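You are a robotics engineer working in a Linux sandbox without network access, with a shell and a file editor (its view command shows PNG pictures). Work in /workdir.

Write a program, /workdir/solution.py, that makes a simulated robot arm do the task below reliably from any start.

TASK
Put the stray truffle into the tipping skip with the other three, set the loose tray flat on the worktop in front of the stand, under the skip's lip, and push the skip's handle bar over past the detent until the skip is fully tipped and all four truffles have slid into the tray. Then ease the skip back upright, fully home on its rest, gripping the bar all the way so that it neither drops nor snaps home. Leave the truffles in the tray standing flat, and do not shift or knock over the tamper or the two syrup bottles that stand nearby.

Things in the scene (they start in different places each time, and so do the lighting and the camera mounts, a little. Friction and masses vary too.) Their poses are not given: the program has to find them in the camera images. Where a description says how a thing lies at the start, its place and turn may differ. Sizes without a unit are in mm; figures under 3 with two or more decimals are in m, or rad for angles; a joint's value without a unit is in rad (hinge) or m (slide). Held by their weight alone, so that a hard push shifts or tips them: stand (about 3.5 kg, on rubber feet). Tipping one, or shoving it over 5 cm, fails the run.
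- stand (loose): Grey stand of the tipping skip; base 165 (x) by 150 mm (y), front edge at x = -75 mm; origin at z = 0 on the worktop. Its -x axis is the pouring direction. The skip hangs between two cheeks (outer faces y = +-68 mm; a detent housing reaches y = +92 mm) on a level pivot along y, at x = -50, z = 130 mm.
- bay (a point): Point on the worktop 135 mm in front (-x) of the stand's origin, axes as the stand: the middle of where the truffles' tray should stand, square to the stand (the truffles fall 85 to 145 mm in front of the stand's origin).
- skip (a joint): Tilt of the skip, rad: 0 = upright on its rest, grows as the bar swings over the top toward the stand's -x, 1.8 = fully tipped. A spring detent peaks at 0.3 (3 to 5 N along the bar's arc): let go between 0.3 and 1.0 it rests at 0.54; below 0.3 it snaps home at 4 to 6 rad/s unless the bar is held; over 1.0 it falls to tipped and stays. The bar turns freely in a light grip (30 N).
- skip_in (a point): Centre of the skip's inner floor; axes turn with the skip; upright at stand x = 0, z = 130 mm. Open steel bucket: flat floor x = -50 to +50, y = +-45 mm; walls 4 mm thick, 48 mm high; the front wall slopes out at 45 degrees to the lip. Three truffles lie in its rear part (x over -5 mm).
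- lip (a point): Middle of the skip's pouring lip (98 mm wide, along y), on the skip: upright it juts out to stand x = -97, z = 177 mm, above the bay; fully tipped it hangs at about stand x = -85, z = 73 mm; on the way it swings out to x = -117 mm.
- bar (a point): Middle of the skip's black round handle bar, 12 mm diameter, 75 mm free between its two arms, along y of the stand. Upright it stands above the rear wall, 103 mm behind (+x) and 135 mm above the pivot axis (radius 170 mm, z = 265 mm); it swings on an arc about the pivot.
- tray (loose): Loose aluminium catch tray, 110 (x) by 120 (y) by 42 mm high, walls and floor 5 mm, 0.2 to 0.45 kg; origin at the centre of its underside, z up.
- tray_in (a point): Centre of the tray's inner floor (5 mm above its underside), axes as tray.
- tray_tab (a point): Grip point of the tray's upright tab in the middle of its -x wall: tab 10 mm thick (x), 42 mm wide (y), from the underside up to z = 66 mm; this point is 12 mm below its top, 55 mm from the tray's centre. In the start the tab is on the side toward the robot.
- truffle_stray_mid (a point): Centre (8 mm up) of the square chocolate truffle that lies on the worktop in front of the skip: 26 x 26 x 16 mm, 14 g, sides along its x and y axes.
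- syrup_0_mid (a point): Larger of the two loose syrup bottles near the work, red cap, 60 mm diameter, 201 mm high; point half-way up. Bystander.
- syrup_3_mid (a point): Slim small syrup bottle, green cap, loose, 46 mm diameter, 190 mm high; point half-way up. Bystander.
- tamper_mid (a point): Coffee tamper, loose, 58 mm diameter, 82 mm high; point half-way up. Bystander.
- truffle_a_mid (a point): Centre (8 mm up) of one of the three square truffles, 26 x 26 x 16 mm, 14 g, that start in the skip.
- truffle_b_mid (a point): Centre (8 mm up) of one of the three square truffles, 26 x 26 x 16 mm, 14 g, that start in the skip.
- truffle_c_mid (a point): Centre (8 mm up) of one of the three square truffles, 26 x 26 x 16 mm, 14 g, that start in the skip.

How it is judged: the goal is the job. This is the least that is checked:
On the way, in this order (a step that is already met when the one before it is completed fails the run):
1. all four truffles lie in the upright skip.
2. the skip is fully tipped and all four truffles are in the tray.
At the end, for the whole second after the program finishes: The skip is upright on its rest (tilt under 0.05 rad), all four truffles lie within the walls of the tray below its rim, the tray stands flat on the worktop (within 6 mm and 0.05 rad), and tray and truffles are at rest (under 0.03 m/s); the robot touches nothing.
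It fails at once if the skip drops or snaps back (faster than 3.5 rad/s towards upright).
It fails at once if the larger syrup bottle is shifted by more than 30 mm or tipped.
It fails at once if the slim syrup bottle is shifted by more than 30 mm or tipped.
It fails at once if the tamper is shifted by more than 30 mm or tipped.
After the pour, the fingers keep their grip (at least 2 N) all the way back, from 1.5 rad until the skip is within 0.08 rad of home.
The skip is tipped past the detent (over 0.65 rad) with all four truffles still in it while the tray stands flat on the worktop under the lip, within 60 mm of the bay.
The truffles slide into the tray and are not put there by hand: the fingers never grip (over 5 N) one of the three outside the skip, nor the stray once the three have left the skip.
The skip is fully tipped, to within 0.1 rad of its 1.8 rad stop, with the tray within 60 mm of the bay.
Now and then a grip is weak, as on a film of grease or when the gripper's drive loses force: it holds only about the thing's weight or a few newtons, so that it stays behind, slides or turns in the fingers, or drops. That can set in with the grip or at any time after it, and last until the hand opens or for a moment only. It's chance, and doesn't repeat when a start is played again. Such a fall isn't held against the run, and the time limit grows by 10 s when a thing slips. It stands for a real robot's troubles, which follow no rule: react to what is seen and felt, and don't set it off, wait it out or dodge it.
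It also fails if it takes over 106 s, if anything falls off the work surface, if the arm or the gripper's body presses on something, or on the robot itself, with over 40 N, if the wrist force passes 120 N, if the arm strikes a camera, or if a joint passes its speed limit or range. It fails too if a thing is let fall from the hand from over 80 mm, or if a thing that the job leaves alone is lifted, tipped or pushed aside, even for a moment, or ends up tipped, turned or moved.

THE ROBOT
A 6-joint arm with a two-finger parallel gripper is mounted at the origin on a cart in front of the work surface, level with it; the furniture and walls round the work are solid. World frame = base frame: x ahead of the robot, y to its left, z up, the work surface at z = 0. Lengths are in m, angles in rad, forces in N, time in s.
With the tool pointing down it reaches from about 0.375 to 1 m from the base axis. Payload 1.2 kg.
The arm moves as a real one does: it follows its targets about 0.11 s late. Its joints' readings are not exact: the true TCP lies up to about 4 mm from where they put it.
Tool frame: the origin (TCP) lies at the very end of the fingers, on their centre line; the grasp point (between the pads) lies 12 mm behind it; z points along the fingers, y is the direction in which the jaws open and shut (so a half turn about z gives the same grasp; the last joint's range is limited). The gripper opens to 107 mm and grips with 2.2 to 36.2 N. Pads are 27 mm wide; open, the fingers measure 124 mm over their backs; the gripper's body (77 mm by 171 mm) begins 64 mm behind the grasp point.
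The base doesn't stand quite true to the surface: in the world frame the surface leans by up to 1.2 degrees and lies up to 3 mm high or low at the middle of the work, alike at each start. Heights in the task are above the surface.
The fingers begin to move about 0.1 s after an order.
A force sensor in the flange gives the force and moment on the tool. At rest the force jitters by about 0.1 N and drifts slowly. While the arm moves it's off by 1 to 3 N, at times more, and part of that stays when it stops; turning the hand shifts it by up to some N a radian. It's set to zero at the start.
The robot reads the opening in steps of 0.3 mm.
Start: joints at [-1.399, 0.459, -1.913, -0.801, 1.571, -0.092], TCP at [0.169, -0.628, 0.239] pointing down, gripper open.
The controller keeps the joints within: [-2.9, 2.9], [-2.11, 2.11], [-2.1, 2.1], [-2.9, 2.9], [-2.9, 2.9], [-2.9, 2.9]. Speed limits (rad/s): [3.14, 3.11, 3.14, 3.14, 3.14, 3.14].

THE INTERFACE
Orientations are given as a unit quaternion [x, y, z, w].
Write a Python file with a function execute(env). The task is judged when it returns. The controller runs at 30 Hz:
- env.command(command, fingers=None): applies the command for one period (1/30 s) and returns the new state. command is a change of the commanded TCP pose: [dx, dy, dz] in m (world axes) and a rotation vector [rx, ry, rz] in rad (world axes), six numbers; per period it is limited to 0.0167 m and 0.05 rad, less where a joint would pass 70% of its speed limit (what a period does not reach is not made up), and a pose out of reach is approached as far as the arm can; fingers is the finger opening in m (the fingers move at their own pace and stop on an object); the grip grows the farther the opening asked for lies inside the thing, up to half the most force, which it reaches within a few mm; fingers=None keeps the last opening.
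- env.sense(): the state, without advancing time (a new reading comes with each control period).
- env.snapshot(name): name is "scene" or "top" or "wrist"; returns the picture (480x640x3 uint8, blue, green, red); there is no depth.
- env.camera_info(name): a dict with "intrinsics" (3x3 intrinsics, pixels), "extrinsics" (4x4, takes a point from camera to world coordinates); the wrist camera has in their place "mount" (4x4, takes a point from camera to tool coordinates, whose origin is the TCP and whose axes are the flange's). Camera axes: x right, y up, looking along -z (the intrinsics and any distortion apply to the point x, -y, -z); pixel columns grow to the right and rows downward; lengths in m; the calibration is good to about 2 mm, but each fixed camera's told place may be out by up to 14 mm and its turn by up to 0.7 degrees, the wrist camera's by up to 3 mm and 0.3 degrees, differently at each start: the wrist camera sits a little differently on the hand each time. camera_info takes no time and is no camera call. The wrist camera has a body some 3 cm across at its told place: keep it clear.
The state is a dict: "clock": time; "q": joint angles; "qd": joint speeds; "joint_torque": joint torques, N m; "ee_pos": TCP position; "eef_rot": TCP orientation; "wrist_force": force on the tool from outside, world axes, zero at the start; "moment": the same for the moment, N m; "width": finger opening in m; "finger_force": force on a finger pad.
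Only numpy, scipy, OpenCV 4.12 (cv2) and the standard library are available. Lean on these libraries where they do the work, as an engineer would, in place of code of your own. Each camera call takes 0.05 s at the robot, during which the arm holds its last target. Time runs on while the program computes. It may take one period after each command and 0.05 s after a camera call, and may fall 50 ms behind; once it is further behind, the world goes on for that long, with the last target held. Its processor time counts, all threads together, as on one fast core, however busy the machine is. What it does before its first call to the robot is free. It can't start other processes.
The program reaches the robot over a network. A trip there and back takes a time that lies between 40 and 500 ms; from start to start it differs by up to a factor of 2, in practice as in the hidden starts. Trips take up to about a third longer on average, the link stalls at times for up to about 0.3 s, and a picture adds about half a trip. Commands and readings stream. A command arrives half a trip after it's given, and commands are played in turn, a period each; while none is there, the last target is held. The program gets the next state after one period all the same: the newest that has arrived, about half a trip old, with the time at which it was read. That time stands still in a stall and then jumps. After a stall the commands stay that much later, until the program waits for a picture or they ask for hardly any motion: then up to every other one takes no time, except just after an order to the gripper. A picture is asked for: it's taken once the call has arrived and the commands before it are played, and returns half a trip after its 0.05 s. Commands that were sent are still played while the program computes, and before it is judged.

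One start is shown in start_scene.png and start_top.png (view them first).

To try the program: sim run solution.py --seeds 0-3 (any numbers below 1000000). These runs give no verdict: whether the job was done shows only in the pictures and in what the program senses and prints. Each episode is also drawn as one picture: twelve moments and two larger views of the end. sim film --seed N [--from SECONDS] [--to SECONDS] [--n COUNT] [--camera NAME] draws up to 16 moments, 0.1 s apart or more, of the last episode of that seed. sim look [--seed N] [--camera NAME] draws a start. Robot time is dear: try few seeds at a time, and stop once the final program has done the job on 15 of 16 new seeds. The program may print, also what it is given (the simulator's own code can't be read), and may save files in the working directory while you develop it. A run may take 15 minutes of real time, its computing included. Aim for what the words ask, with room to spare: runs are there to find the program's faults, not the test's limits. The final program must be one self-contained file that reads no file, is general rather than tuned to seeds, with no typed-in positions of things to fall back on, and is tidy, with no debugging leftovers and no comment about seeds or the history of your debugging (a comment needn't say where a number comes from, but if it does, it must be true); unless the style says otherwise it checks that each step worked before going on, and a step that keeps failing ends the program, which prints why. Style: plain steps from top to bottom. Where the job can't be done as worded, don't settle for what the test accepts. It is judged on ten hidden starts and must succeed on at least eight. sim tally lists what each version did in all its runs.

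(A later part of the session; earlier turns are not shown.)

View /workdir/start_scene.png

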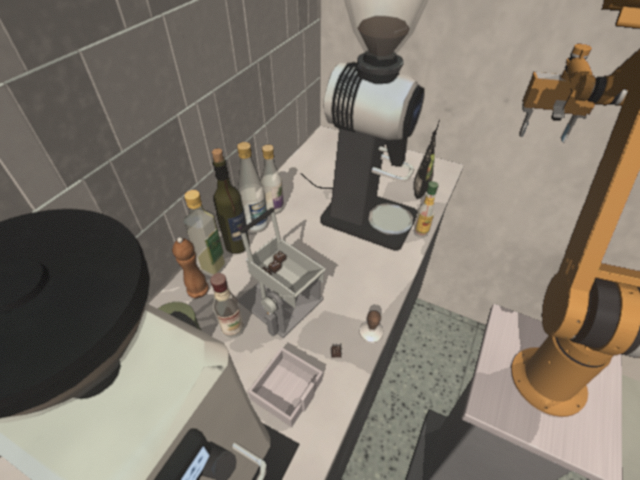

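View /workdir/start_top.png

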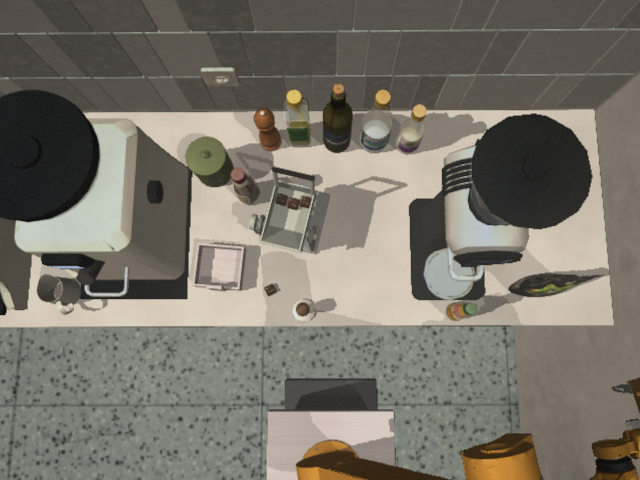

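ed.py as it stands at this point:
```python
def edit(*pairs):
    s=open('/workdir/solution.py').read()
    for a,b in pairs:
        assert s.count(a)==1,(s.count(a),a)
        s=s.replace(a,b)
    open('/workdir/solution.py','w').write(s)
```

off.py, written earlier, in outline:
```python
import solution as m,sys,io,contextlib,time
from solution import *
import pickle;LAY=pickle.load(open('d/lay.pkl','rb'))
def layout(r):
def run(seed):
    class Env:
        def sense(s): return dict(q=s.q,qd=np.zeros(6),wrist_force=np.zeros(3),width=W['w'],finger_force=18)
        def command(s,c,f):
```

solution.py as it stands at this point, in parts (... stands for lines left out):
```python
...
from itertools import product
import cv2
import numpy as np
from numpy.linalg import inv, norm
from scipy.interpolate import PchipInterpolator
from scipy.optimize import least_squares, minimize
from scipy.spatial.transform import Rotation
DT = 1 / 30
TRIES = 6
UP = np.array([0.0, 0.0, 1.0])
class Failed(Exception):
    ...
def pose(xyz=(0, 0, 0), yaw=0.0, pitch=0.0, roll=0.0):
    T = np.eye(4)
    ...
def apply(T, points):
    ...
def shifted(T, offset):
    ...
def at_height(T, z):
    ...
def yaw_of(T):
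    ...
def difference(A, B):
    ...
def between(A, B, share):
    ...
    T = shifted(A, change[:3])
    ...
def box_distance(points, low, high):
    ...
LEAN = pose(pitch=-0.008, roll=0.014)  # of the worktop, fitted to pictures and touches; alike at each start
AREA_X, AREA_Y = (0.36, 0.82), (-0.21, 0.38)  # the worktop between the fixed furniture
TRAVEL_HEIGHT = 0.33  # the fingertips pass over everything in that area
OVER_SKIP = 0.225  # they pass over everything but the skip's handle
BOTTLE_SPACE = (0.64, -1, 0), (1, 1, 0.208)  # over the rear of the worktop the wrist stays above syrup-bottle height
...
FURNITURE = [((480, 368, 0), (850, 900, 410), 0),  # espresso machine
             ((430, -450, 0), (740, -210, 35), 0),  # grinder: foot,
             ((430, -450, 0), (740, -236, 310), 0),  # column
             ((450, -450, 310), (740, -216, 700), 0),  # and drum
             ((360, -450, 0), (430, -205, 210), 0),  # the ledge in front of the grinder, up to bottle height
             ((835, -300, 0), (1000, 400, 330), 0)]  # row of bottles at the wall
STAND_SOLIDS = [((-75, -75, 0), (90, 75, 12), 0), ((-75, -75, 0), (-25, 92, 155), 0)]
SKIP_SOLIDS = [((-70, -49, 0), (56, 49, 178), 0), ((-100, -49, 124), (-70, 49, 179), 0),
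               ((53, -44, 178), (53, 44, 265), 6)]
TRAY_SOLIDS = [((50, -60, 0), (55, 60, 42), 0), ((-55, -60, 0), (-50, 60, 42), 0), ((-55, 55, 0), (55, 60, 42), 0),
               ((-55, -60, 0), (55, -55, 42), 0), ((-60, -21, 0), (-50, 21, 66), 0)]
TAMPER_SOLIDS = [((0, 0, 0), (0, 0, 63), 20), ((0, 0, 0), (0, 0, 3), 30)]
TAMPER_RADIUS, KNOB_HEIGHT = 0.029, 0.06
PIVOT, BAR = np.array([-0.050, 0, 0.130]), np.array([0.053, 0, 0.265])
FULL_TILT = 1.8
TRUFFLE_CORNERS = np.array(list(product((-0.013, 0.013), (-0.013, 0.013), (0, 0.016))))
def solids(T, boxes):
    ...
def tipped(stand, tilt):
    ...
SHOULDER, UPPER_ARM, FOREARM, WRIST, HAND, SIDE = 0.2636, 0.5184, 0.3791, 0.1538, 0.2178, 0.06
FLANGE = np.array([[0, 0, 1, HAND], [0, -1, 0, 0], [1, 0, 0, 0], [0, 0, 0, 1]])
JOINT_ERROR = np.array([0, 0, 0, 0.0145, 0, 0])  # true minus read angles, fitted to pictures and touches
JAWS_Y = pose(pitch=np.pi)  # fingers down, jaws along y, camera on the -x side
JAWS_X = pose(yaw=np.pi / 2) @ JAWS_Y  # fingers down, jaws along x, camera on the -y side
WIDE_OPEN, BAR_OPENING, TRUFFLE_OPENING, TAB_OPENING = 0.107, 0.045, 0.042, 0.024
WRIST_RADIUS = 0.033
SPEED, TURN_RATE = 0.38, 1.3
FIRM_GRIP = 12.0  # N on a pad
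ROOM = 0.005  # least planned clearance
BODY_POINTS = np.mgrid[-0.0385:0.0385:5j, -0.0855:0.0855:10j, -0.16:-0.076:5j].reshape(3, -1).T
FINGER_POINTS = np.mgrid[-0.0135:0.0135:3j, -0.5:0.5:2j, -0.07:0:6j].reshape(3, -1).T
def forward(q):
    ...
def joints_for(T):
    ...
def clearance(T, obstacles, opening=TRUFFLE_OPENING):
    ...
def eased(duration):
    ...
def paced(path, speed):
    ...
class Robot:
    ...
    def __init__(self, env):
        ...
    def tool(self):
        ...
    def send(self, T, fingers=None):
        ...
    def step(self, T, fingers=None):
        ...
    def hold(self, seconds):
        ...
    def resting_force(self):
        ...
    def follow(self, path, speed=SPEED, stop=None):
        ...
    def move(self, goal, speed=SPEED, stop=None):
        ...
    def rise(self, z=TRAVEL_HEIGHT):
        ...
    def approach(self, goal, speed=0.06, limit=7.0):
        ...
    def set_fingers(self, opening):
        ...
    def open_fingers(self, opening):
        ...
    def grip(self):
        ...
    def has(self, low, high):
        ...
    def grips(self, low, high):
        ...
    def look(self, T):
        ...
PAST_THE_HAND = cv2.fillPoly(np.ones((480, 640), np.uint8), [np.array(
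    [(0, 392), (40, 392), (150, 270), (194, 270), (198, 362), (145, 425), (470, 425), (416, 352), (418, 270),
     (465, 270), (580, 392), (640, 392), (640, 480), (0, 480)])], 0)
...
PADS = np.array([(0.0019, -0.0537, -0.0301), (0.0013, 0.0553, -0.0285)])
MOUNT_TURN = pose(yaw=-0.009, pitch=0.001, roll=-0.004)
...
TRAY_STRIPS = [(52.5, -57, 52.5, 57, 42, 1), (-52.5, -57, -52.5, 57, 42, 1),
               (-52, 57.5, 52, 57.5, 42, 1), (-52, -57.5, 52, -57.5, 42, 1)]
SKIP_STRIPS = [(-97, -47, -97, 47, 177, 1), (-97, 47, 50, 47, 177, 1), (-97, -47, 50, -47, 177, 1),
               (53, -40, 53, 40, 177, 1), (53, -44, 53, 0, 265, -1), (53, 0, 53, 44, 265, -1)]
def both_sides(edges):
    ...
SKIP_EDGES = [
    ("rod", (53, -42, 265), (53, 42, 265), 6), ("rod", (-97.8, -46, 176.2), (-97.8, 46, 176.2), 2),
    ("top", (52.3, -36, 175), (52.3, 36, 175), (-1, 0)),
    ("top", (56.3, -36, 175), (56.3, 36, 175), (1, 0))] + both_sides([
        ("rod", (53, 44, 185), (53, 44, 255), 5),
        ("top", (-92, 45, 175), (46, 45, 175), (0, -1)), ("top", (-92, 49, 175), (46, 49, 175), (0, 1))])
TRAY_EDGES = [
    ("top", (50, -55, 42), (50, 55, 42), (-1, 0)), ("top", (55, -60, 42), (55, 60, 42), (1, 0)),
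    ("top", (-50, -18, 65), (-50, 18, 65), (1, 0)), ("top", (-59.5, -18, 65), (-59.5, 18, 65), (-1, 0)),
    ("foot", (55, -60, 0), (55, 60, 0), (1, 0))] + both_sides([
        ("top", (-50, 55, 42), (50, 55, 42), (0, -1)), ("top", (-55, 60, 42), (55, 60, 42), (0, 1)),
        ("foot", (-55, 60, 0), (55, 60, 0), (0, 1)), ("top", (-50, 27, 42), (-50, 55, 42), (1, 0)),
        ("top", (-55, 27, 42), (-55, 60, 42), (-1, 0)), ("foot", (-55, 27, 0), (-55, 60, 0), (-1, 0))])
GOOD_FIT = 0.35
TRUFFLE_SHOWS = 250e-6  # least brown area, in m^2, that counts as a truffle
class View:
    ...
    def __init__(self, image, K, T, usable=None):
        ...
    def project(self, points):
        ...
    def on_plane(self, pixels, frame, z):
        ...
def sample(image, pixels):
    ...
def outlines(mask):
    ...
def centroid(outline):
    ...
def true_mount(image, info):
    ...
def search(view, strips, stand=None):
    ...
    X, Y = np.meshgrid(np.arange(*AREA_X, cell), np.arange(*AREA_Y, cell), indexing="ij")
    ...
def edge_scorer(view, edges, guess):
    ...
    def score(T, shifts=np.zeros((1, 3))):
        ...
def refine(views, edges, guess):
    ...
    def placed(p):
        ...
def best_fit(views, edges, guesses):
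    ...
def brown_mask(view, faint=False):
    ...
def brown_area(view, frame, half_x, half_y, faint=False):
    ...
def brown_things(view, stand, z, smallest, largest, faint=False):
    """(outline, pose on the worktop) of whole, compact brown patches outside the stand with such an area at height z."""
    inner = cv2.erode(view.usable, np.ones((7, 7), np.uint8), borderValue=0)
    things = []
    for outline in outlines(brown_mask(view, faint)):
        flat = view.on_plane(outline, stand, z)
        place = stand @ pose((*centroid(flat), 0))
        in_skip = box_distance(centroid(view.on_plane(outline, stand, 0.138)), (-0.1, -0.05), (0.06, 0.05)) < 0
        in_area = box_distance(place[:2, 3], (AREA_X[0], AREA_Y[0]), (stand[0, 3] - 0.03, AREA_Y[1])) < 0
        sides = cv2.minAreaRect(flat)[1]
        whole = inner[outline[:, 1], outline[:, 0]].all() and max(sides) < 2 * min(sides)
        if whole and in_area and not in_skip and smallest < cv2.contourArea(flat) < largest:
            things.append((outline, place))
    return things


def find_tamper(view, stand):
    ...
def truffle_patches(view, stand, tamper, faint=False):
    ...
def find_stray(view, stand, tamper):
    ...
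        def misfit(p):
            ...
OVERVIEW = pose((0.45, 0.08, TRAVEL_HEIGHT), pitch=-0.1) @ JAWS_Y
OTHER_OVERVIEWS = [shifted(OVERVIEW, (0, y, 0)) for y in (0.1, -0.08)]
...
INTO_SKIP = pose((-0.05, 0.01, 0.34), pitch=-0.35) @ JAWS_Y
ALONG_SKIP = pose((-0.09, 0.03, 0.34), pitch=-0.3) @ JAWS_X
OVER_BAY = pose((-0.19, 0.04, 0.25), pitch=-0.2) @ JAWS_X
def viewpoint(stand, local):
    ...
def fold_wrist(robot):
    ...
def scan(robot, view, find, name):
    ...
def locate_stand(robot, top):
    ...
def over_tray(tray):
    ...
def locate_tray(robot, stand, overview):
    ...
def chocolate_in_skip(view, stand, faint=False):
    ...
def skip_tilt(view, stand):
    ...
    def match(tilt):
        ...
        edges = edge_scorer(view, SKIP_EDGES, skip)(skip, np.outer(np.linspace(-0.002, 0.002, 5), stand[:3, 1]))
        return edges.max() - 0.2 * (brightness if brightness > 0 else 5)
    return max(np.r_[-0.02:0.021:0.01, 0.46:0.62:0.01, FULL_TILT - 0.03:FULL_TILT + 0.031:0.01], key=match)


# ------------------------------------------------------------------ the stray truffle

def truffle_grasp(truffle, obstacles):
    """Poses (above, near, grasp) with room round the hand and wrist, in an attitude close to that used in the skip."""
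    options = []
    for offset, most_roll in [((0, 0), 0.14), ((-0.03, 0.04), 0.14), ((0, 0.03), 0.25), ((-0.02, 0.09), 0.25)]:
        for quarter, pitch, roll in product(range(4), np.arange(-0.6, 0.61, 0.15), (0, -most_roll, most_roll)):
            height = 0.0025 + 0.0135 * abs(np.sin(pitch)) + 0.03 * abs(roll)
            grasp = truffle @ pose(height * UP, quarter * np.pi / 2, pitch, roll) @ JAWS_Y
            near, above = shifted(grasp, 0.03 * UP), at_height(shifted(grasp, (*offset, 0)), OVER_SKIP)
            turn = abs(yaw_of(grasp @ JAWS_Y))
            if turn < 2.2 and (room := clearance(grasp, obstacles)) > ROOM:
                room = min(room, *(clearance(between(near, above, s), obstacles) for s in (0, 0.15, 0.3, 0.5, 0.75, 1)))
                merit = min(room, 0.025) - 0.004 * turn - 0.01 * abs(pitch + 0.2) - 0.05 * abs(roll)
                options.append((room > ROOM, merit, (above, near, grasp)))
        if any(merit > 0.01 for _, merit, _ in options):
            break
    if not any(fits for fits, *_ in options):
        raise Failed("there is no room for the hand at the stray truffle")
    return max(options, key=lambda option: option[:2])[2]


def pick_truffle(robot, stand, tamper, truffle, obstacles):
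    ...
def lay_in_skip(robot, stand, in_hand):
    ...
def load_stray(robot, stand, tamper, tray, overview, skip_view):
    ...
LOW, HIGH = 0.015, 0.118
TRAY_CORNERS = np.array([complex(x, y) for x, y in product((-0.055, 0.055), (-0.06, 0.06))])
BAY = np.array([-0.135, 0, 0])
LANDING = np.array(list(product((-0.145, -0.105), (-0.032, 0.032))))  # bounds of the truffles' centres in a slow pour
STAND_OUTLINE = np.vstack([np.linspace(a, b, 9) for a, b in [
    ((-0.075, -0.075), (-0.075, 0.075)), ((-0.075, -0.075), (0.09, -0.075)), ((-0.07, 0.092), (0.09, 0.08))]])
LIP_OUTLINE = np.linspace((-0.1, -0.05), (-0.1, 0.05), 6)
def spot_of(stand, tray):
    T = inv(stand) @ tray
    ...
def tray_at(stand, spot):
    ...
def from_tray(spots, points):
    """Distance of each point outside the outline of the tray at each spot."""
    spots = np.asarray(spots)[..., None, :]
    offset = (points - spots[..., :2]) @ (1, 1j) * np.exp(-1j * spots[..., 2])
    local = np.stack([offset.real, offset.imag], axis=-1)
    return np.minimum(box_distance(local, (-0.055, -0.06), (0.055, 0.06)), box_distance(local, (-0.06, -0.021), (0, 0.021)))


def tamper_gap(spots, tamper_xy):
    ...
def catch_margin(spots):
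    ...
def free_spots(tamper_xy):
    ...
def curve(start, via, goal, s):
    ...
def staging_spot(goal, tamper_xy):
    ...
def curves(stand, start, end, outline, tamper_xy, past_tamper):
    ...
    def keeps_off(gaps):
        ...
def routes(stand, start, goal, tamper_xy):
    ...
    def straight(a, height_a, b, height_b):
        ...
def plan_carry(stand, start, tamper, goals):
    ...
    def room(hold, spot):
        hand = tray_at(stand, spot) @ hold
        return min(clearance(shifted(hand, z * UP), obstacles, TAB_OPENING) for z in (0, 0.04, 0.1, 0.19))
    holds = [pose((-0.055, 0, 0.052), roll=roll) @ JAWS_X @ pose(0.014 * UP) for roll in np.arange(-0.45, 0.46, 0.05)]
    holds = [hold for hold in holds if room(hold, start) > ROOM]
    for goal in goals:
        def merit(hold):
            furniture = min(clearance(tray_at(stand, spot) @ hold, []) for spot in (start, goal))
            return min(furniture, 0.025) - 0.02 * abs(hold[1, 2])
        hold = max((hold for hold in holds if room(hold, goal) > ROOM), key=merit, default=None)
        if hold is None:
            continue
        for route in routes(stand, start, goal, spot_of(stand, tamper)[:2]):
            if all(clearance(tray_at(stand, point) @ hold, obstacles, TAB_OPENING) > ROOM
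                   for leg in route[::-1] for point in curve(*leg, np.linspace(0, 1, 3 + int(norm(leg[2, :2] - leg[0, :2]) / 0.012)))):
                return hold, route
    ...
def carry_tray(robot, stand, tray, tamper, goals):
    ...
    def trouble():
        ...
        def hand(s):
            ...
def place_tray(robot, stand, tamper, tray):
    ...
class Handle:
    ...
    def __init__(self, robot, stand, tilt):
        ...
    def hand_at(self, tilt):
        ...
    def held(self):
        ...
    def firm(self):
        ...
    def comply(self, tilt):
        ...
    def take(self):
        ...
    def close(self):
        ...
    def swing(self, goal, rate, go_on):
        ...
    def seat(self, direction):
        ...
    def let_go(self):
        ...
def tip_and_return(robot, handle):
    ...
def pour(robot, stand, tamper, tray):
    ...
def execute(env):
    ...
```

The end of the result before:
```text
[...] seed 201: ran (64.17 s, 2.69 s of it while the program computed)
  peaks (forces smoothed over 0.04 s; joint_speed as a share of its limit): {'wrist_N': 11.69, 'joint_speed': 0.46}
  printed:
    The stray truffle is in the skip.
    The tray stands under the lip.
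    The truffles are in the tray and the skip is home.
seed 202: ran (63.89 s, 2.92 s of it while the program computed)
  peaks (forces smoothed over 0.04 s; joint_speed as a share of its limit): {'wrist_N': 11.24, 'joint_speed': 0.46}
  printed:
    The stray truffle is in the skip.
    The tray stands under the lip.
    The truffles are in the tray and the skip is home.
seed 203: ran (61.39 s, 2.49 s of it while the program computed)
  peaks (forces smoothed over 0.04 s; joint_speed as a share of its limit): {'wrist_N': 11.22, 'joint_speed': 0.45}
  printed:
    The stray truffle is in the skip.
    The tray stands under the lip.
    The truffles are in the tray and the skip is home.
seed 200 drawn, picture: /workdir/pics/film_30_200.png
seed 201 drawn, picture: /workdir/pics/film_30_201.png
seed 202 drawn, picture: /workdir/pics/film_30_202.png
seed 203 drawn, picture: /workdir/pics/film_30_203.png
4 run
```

```bash
cd /workdir; sed -n 456p solution.py; python3 - <<'E'
from ed import edit
edit(('''    for offset, most_roll in [((0, 0), 0.14), ((-0.03, 0.04), 0.14), ((0, 0.03), 0.25), ((-0.02, 0.09), 0.25)]:
        for quarter, pitch, roll in product(range(4), np.arange(-0.6, 0.61, 0.15), (0, -most_roll, most_roll)):
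''','''    for offset, most_pitch, most_roll in WAYS_DOWN:
        for quarter, pitch, roll in product(range(4), np.arange(-most_pitch, 0.61, 0.15), (0, -most_roll, most_roll)):
'''),
('''def truffle_grasp(''','''# Straight down first, then slanting: (offset of the start from the grasp, greatest pitch, greatest roll).
WAYS_DOWN = [((0, 0), 0.6, 0.14), ((-0.03, 0.04), 0.6, 0.14), ((0, 0.03), 0.6, 0.25), ((-0.03, 0.09), 0.9, 0.25),
             ((-0.08, 0), 0.9, 0.25)]


def truffle_grasp('''),
("                room = min(room, *(clearance(between(near, above, s), obstacles) for s in (0, 0.15, 0.3, 0.5, 0.75, 1)))\n","                way = [between(near, above, s) for s in (0, 0.15, 0.3, 0.5, 0.75, 1)]\n                room = min(room, *(clearance(T, obstacles) for T in way))\n"),
("    return np.minimum(box_distance(local, (-0.055, -0.06), (0.055, 0.06)), box_distance","    return np.minimum(box_distance(local, (-0.055, -0.06), (0.055, 0.06)),\n                      box_distance"),
('''            if all(clearance(tray_at(stand, point) @ hold, obstacles, TAB_OPENING) > ROOM
                   for leg in route[::-1] for point in curve(*leg, np.linspace(0, 1, 3 + int(norm(leg[2, :2] - leg[0, :2]) / 0.012)))):
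''','''            spots = (spot for a, via, b in reversed(route)
                     for spot in curve(a, via, b, np.linspace(0, 1, 3 + int(norm((b - a)[:2]) / 0.012))))
            if all(clearance(tray_at(stand, spot) @ hold, obstacles, TAB_OPENING) > ROOM for spot in spots):
'''),
('"""(outline, pose on the worktop) of whole, compact brown patches outside the stand with such an area at height z."""','"""(outline, pose on the worktop) of the whole, compact brown patches with such an area at height z."""'),
)
E
awk 'length>120{print FNR}' solution.py; cat > off2.py <<'E'
import off,numpy as np
from solution import *
from multiprocessing import Pool
r=np.random.default_rng(0);K=[0,2,5,9,13,17,20,31,33,46,55]
for k in K: S,T,P,R=off.LAY[k];off.LAY[k]=(S,T,P,S@pose((x:=r.uniform(-.14,-.095),r.uniform(-.03,.03),0),a:=r.uniform(-.78,.78)));print(k,round(x,3),round(a,2))
for l in Pool(4).imap(off.run,K+[73]): print(l[:220])
E
OMP_NUM_THREADS=1 python3 off2.py
```

```text
    """(outline, pose on the worktop) of whole, compact brown patches outside the stand with such an area at height z."""
0 -0.111 -0.72
2 -0.139 0.64
5 -0.113 0.07
9 -0.098 -0.78
13 -0.101 0.36
17 -0.132 0.06
20 -0.127 -0.74
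31 -0.134 0.23
33 -0.112 0.78
46 -0.096 0.23
55 -0.109 -0.57
0 ['L0.05/y0.000/0.7s'] margin 0.016 dq 0.048  
2 ['L0.34/y0.000/0.6s'] margin 0.016 dq 0.054  
5 ['L0.00/y0.000/1.0s'] margin 0.016 dq 0.056  
9 [] margin -0.287 dq 0.048  FAIL there is no room for the hand at the stray truffle S[ 0.653 -0.002] 0.20 T[0.55 0.28] -0.20 P[0.406 0.195]
13 [] margin -0.238 dq 0.049  FAIL there is no room for the hand at the stray truffle S[ 0.66 -0.05] 0.16 T[0.593 0.198] 0.24 P[0.423 0.141]
17 ['L0.05/y0.000/0.7s'] margin 0.016 dq 0.048  
20 ['L-0.05/y0.000/0.9s'] margin 0.016 dq 0.048 {'tray': (np.float64(0.003), array([-0.202,  0.133,  0.053]), array([ 0.289,  0.925, -1.563,  2.211, -1.534, -1.308]))} 
31 ['H0.20/y0.000/1.1s'] margin 0.016 dq 0.049  
33 ['L0.00/y0.000/0.7s'] margin 0.016 dq 0.057 {'truffle': (np.float64(-0.0), array([-0.122,  0.026,  0.111]), array([-0.025,  0.593, -2.034,  1.195, -1.221,  0.492]))} 
46 [] margin -0.176 dq 0.047  FAIL there is no room for the hand at the stray truffle S[ 0.635 -0.01 ] 0.08 T[0.573 0.185] 0.28 P[0.432 0.185]
55 ['L0.00/y0.000/0.7s'] margin 0.016 dq 0.050  
73 ['L0.00/y0.036/2.6s', 'L-0.25/y0.000/0.5s'] margin 0.016 dq 0.049
```

```bash
cd /workdir; md5sum solution.py; sim run solution.py --seeds 300-303 | tee f1.txt | grep -v drawn;  sim run solution.py --seeds 304-307 | tee f2.txt | grep -v drawn
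cat > ends.py <<'E'
import cv2,numpy as np,glob,sys
O=[]
for s in range(int(sys.argv[1]),int(sys.argv[2])+1):
    im=cv2.imread(sorted(glob.glob(f'pics/film_*_{s}.png'))[-1]);z=lambda x,y:cv2.resize(im[y+70:y+210,x+80:x+220],(270,270),interpolation=cv2.INTER_CUBIC)
    o=cv2.convertScaleAbs(np.hstack([z(0,0),z(900,450),im[725:995,110:570]]),alpha=1.25);cv2.putText(o,str(s),(5,25),0,.8,(0,0,255),2);O.append(o)
cv2.imwrite('m.png',np.vstack([np.hstack(O[i:i+2]) for i in range(0,len(O),2)]))
E
python3 ends.py 300 307
```

View /workdir/m.png

```text
d14e15e30b07cb53d93dbac578376f0a  solution.py
seed 300: ran (67.13 s, 3.53 s of it while the program computed)
  peaks (forces smoothed over 0.04 s; joint_speed as a share of its limit): {'wrist_N': 11.72, 'joint_speed': 0.47}
  printed:
    The stray truffle is in the skip.
    The tray stands under the lip.
    The truffles are in the tray and the skip is home.
seed 301: ran (29.42 s, 1.35 s of it while the program computed)
  peaks (forces smoothed over 0.04 s; joint_speed as a share of its limit): {'wrist_N': 1.64, 'joint_speed': 0.58}
  printed:
    The stray truffle is not in the skip yet; looking for it again.
    Stopped: cannot see the stray truffle.
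seed 302: ran (94.11 s, 6.22 s of it while the program computed)
  peaks (forces smoothed over 0.04 s; joint_speed as a share of its limit): {'wrist_N': 12.29, 'joint_speed': 0.48}
  printed:
    The stray truffle is not in the skip yet; looking for it again.
    The stray truffle is not in the skip yet; looking for it again.
    The stray truffle is not in the skip yet; looking for it again.
    The stray truffle is in the skip.
    The tray stands under the lip.
    The truffles are in the tray and the skip is home.
seed 303: ran (61.83 s, 2.83 s of it while the program computed)
  peaks (forces smoothed over 0.04 s; joint_speed as a share of its limit): {'wrist_N': 11.53, 'joint_speed': 0.47}
  printed:
    The stray truffle is in the skip.
    The tray stands under the lip.
    The truffles are in the tray and the skip is home.
4 run
seed 304: ran (78.23 s, 5.21 s of it while the program computed)
  peaks (forces smoothed over 0.04 s; joint_speed as a share of its limit): {'wrist_N': 10.41, 'joint_speed': 0.47}
  printed:
    The stray truffle is in the skip.
    The tray is not under the lip yet; taking a new grip.
    The tray stands under the lip.
    The truffles are in the tray and the skip is home.
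seed 305: ran (98.62 s, 6.16 s of it while the program computed)
  peaks (forces smoothed over 0.04 s; joint_speed as a share of its limit): {'wrist_N': 18.13, 'joint_speed': 0.48}
  printed:
    The stray truffle is not in the skip yet; looking for it again.
    The stray truffle is not in the skip yet; looking for it again.
    The stray truffle is not in the skip yet; looking for it again.
    The stray truffle is not in the skip yet; looking for it again.
    The stray truffle is in the skip.
    The tray stands under the lip.
    The truffles are in the tray and the skip is home.
seed 306: ran (75.06 s, 3.73 s of it while the program computed)
  peaks (forces smoothed over 0.04 s; joint_speed as a share of its limit): {'wrist_N': 12.18, 'joint_speed': 0.47}
  printed:
    The stray truffle is in the skip.
    The tray is not under the lip yet; taking a new grip.
    The tray stands under the lip.
    The truffles are in the tray and the skip is home.
seed 307: ran (65.18 s, 3.18 s of it while the program computed)
  peaks (forces smoothed over 0.04 s; joint_speed as a share of its limit): {'wrist_N': 11.08, 'joint_speed': 0.47}
  printed:
    The stray truffle is in the skip.
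    The tray stands under the lip.
    The truffles are in the tray and the skip is home.
4 run
```

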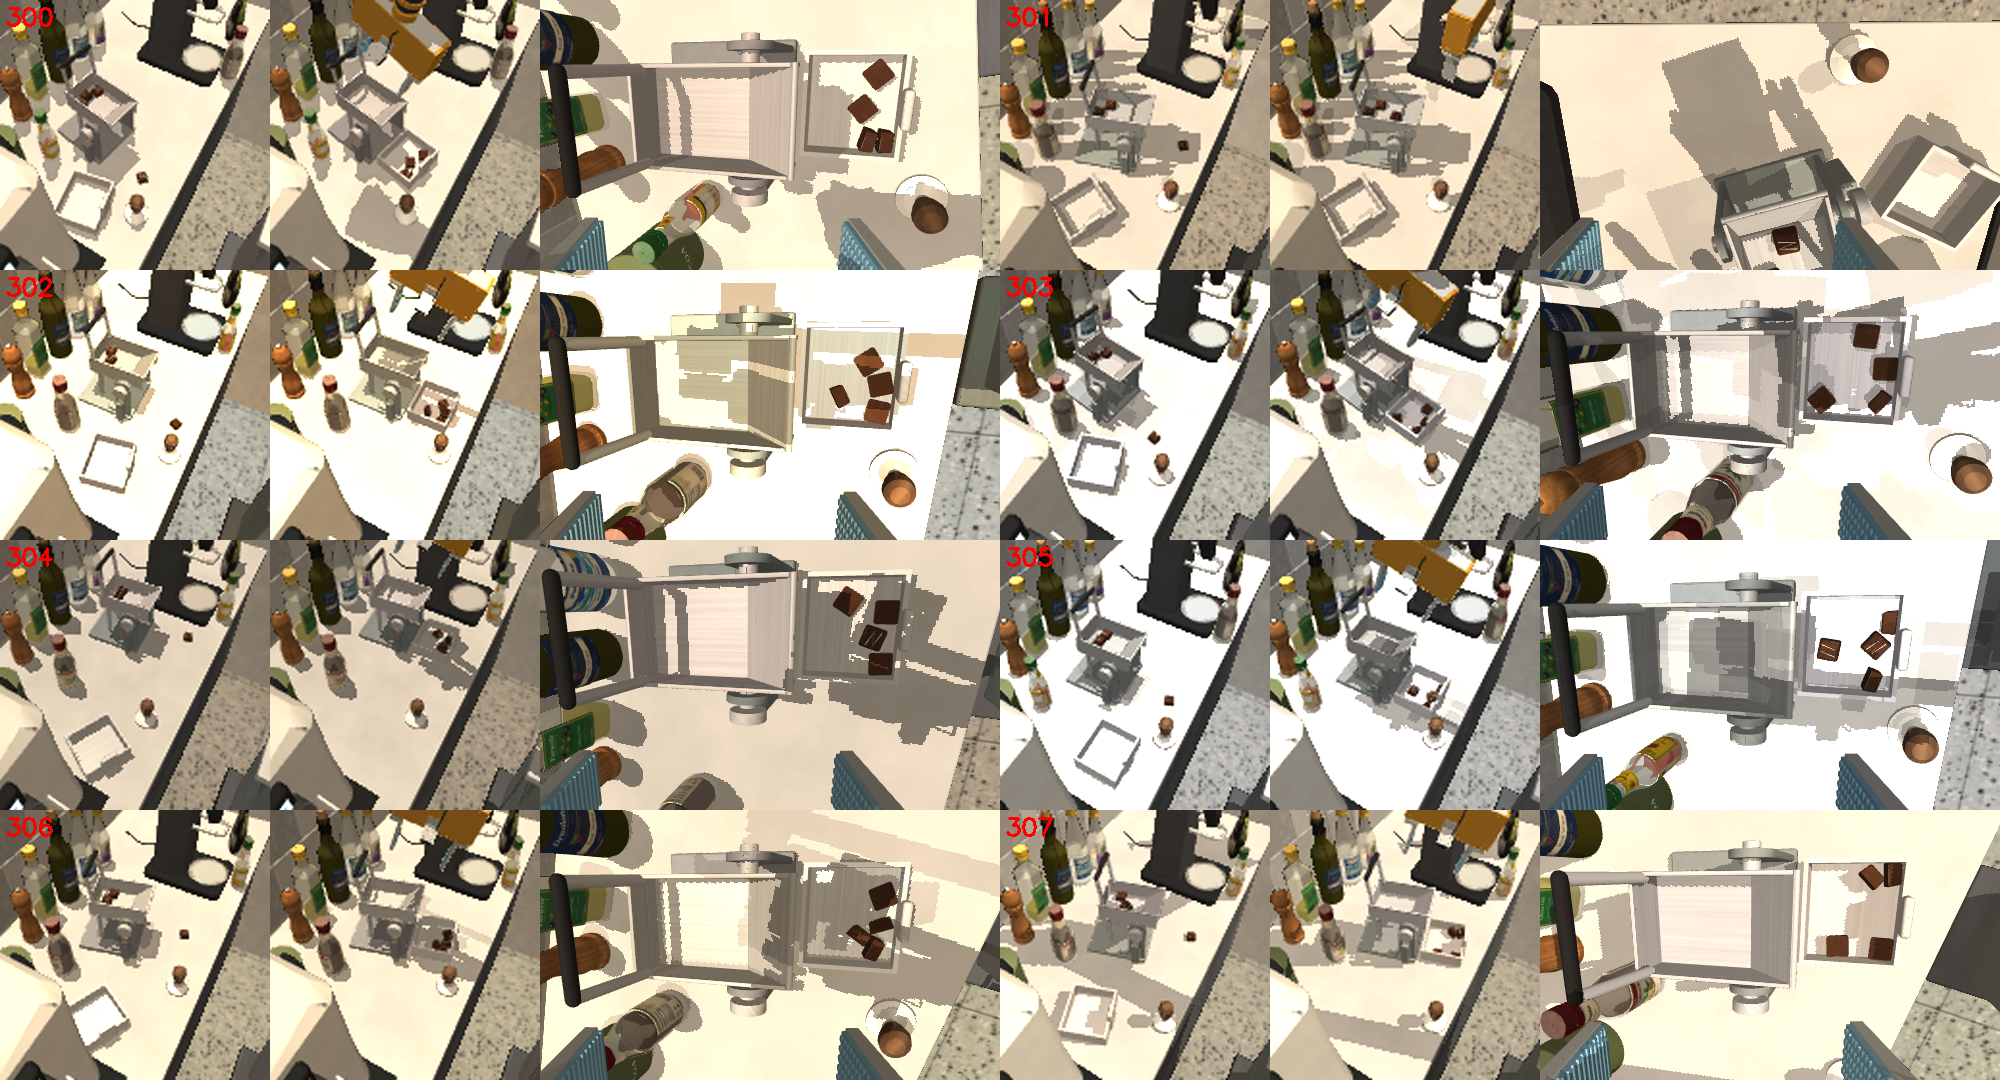

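```bash
cd /workdir; sim film --seed 305 --from 15 --to 19 --n 8 --camera wrist; sed -i "s/ skip_tilt'/ chocolate_in_skip skip_tilt'/" wrap.py; bash run.sh 301-302; bash run.sh 305
```

```text
picture: /workdir/pics/part_0_305.png
seed 301: ran (29.35 s, 1.25 s of it while the program computed)
  peaks (forces smoothed over 0.04 s; joint_speed as a share of its limit): {'wrist_N': 1.64, 'joint_speed': 0.59}
  printed:
    11.5 locate_stand [0.6027 0.0756 0.0046] y0.296 z[-0.01 -0.01] | 
    11.5 find_tamper [0.4014 0.1556 0.0042] y0.296 z[-0.01 -0.01]
    11.7 find_stray None
    13.1 find_stray [ 0.429  -0.0106  0.002 ] y0.604 z[-0.01 -0.01]
    14.8 find_stray None
    24.2 chocolate_in_skip 0.00027
    24.2 chocolate_in_skip 0.00030
    24.2 chocolate_in_skip 0.00047
    24.2 chocolate_in_skip 0.00063
    The stray truffle is not in the skip yet; looking for it again.
    25.4 find_stray None
    26.6 find_stray None
    28.0 find_stray None
    Stopped: cannot see the stray truffle.
    log f373
seed 302: ran (64.57 s, 2.67 s of it while the program computed)
  peaks (forces smoothed over 0.04 s; joint_speed as a share of its limit): {'wrist_N': 9.96, 'joint_speed': 0.47}
  printed:
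    11.7 locate_stand [0.6167 0.0373 0.0036] y0.038 z[-0.01 -0.01] | 
    11.7 find_tamper [0.4109 0.1451 0.0035] y0.038 z[-0.01 -0.01]
    11.9 find_stray [0.4251 0.0619 0.0024] y-0.482 z[-0.01 -0.01]
    13.9 find_stray [0.4241 0.0614 0.0024] y-0.402 z[-0.01 -0.01]
    23.9 chocolate_in_skip 0.00299
    23.9 chocolate_in_skip 0.00225
    The stray truffle is in the skip.
    26.7 locate_tray [0.528  0.2445 0.0016] y0.202 z[-0.01 -0.01]
    27.0 plan_carry [-0.055  0.     0.038] y-1.571 z[0. 0.] | 4 legs to [-0.139  0.     0.     0.015]
    The tray stands under the lip.
    63.2 skip_tilt 0.02000
    63.2 chocolate_in_skip 0.00000
    The truffles are in the tray and the skip is home.
    spot [-0.1417 -0.0017 -0.0124] tamper [-0.2016  0.1156  0.    ]
    log 9783
seed 301 drawn, picture: /workdir/pics/film_40_301.png
seed 302 drawn, picture: /workdir/pics/film_40_302.png
2 run
seed 305: ran (63.37 s, 2.87 s of it while the program computed)
  peaks (forces smoothed over 0.04 s; joint_speed as a share of its limit): {'wrist_N': 11.3, 'joint_speed': 0.47}
  printed:
    11.8 locate_stand [0.6253 0.0552 0.0042] y0.034 z[-0.01 -0.01] | 
    11.8 find_tamper [0.3988 0.1509 0.0037] y0.034 z[-0.01 -0.01]
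    11.9 find_stray [0.4327 0.0509 0.0026] y0.419 z[-0.01 -0.01]
    13.5 find_stray [0.4327 0.0496 0.0025] y0.355 z[-0.01 -0.01]
    23.0 chocolate_in_skip 0.00270
    23.0 chocolate_in_skip 0.00189
    The stray truffle is in the skip.
    25.8 locate_tray [0.4961 0.254  0.0057] y0.014 z[-0.01 -0.01]
    26.3 plan_carry [-0.055  0.     0.038] y-1.571 z[0. 0.] | 4 legs to [-0.139  0.     0.     0.015]
    The tray stands under the lip.
    61.9 skip_tilt 0.00000
    62.0 chocolate_in_skip 0.00000
    The truffles are in the tray and the skip is home.
    spot [-0.1412 -0.0002 -0.005 ] tamper [-0.2231  0.1034  0.    ]
    log 3edd
seed 305 drawn, picture: /workdir/pics/film_41_305.png
1 run
```

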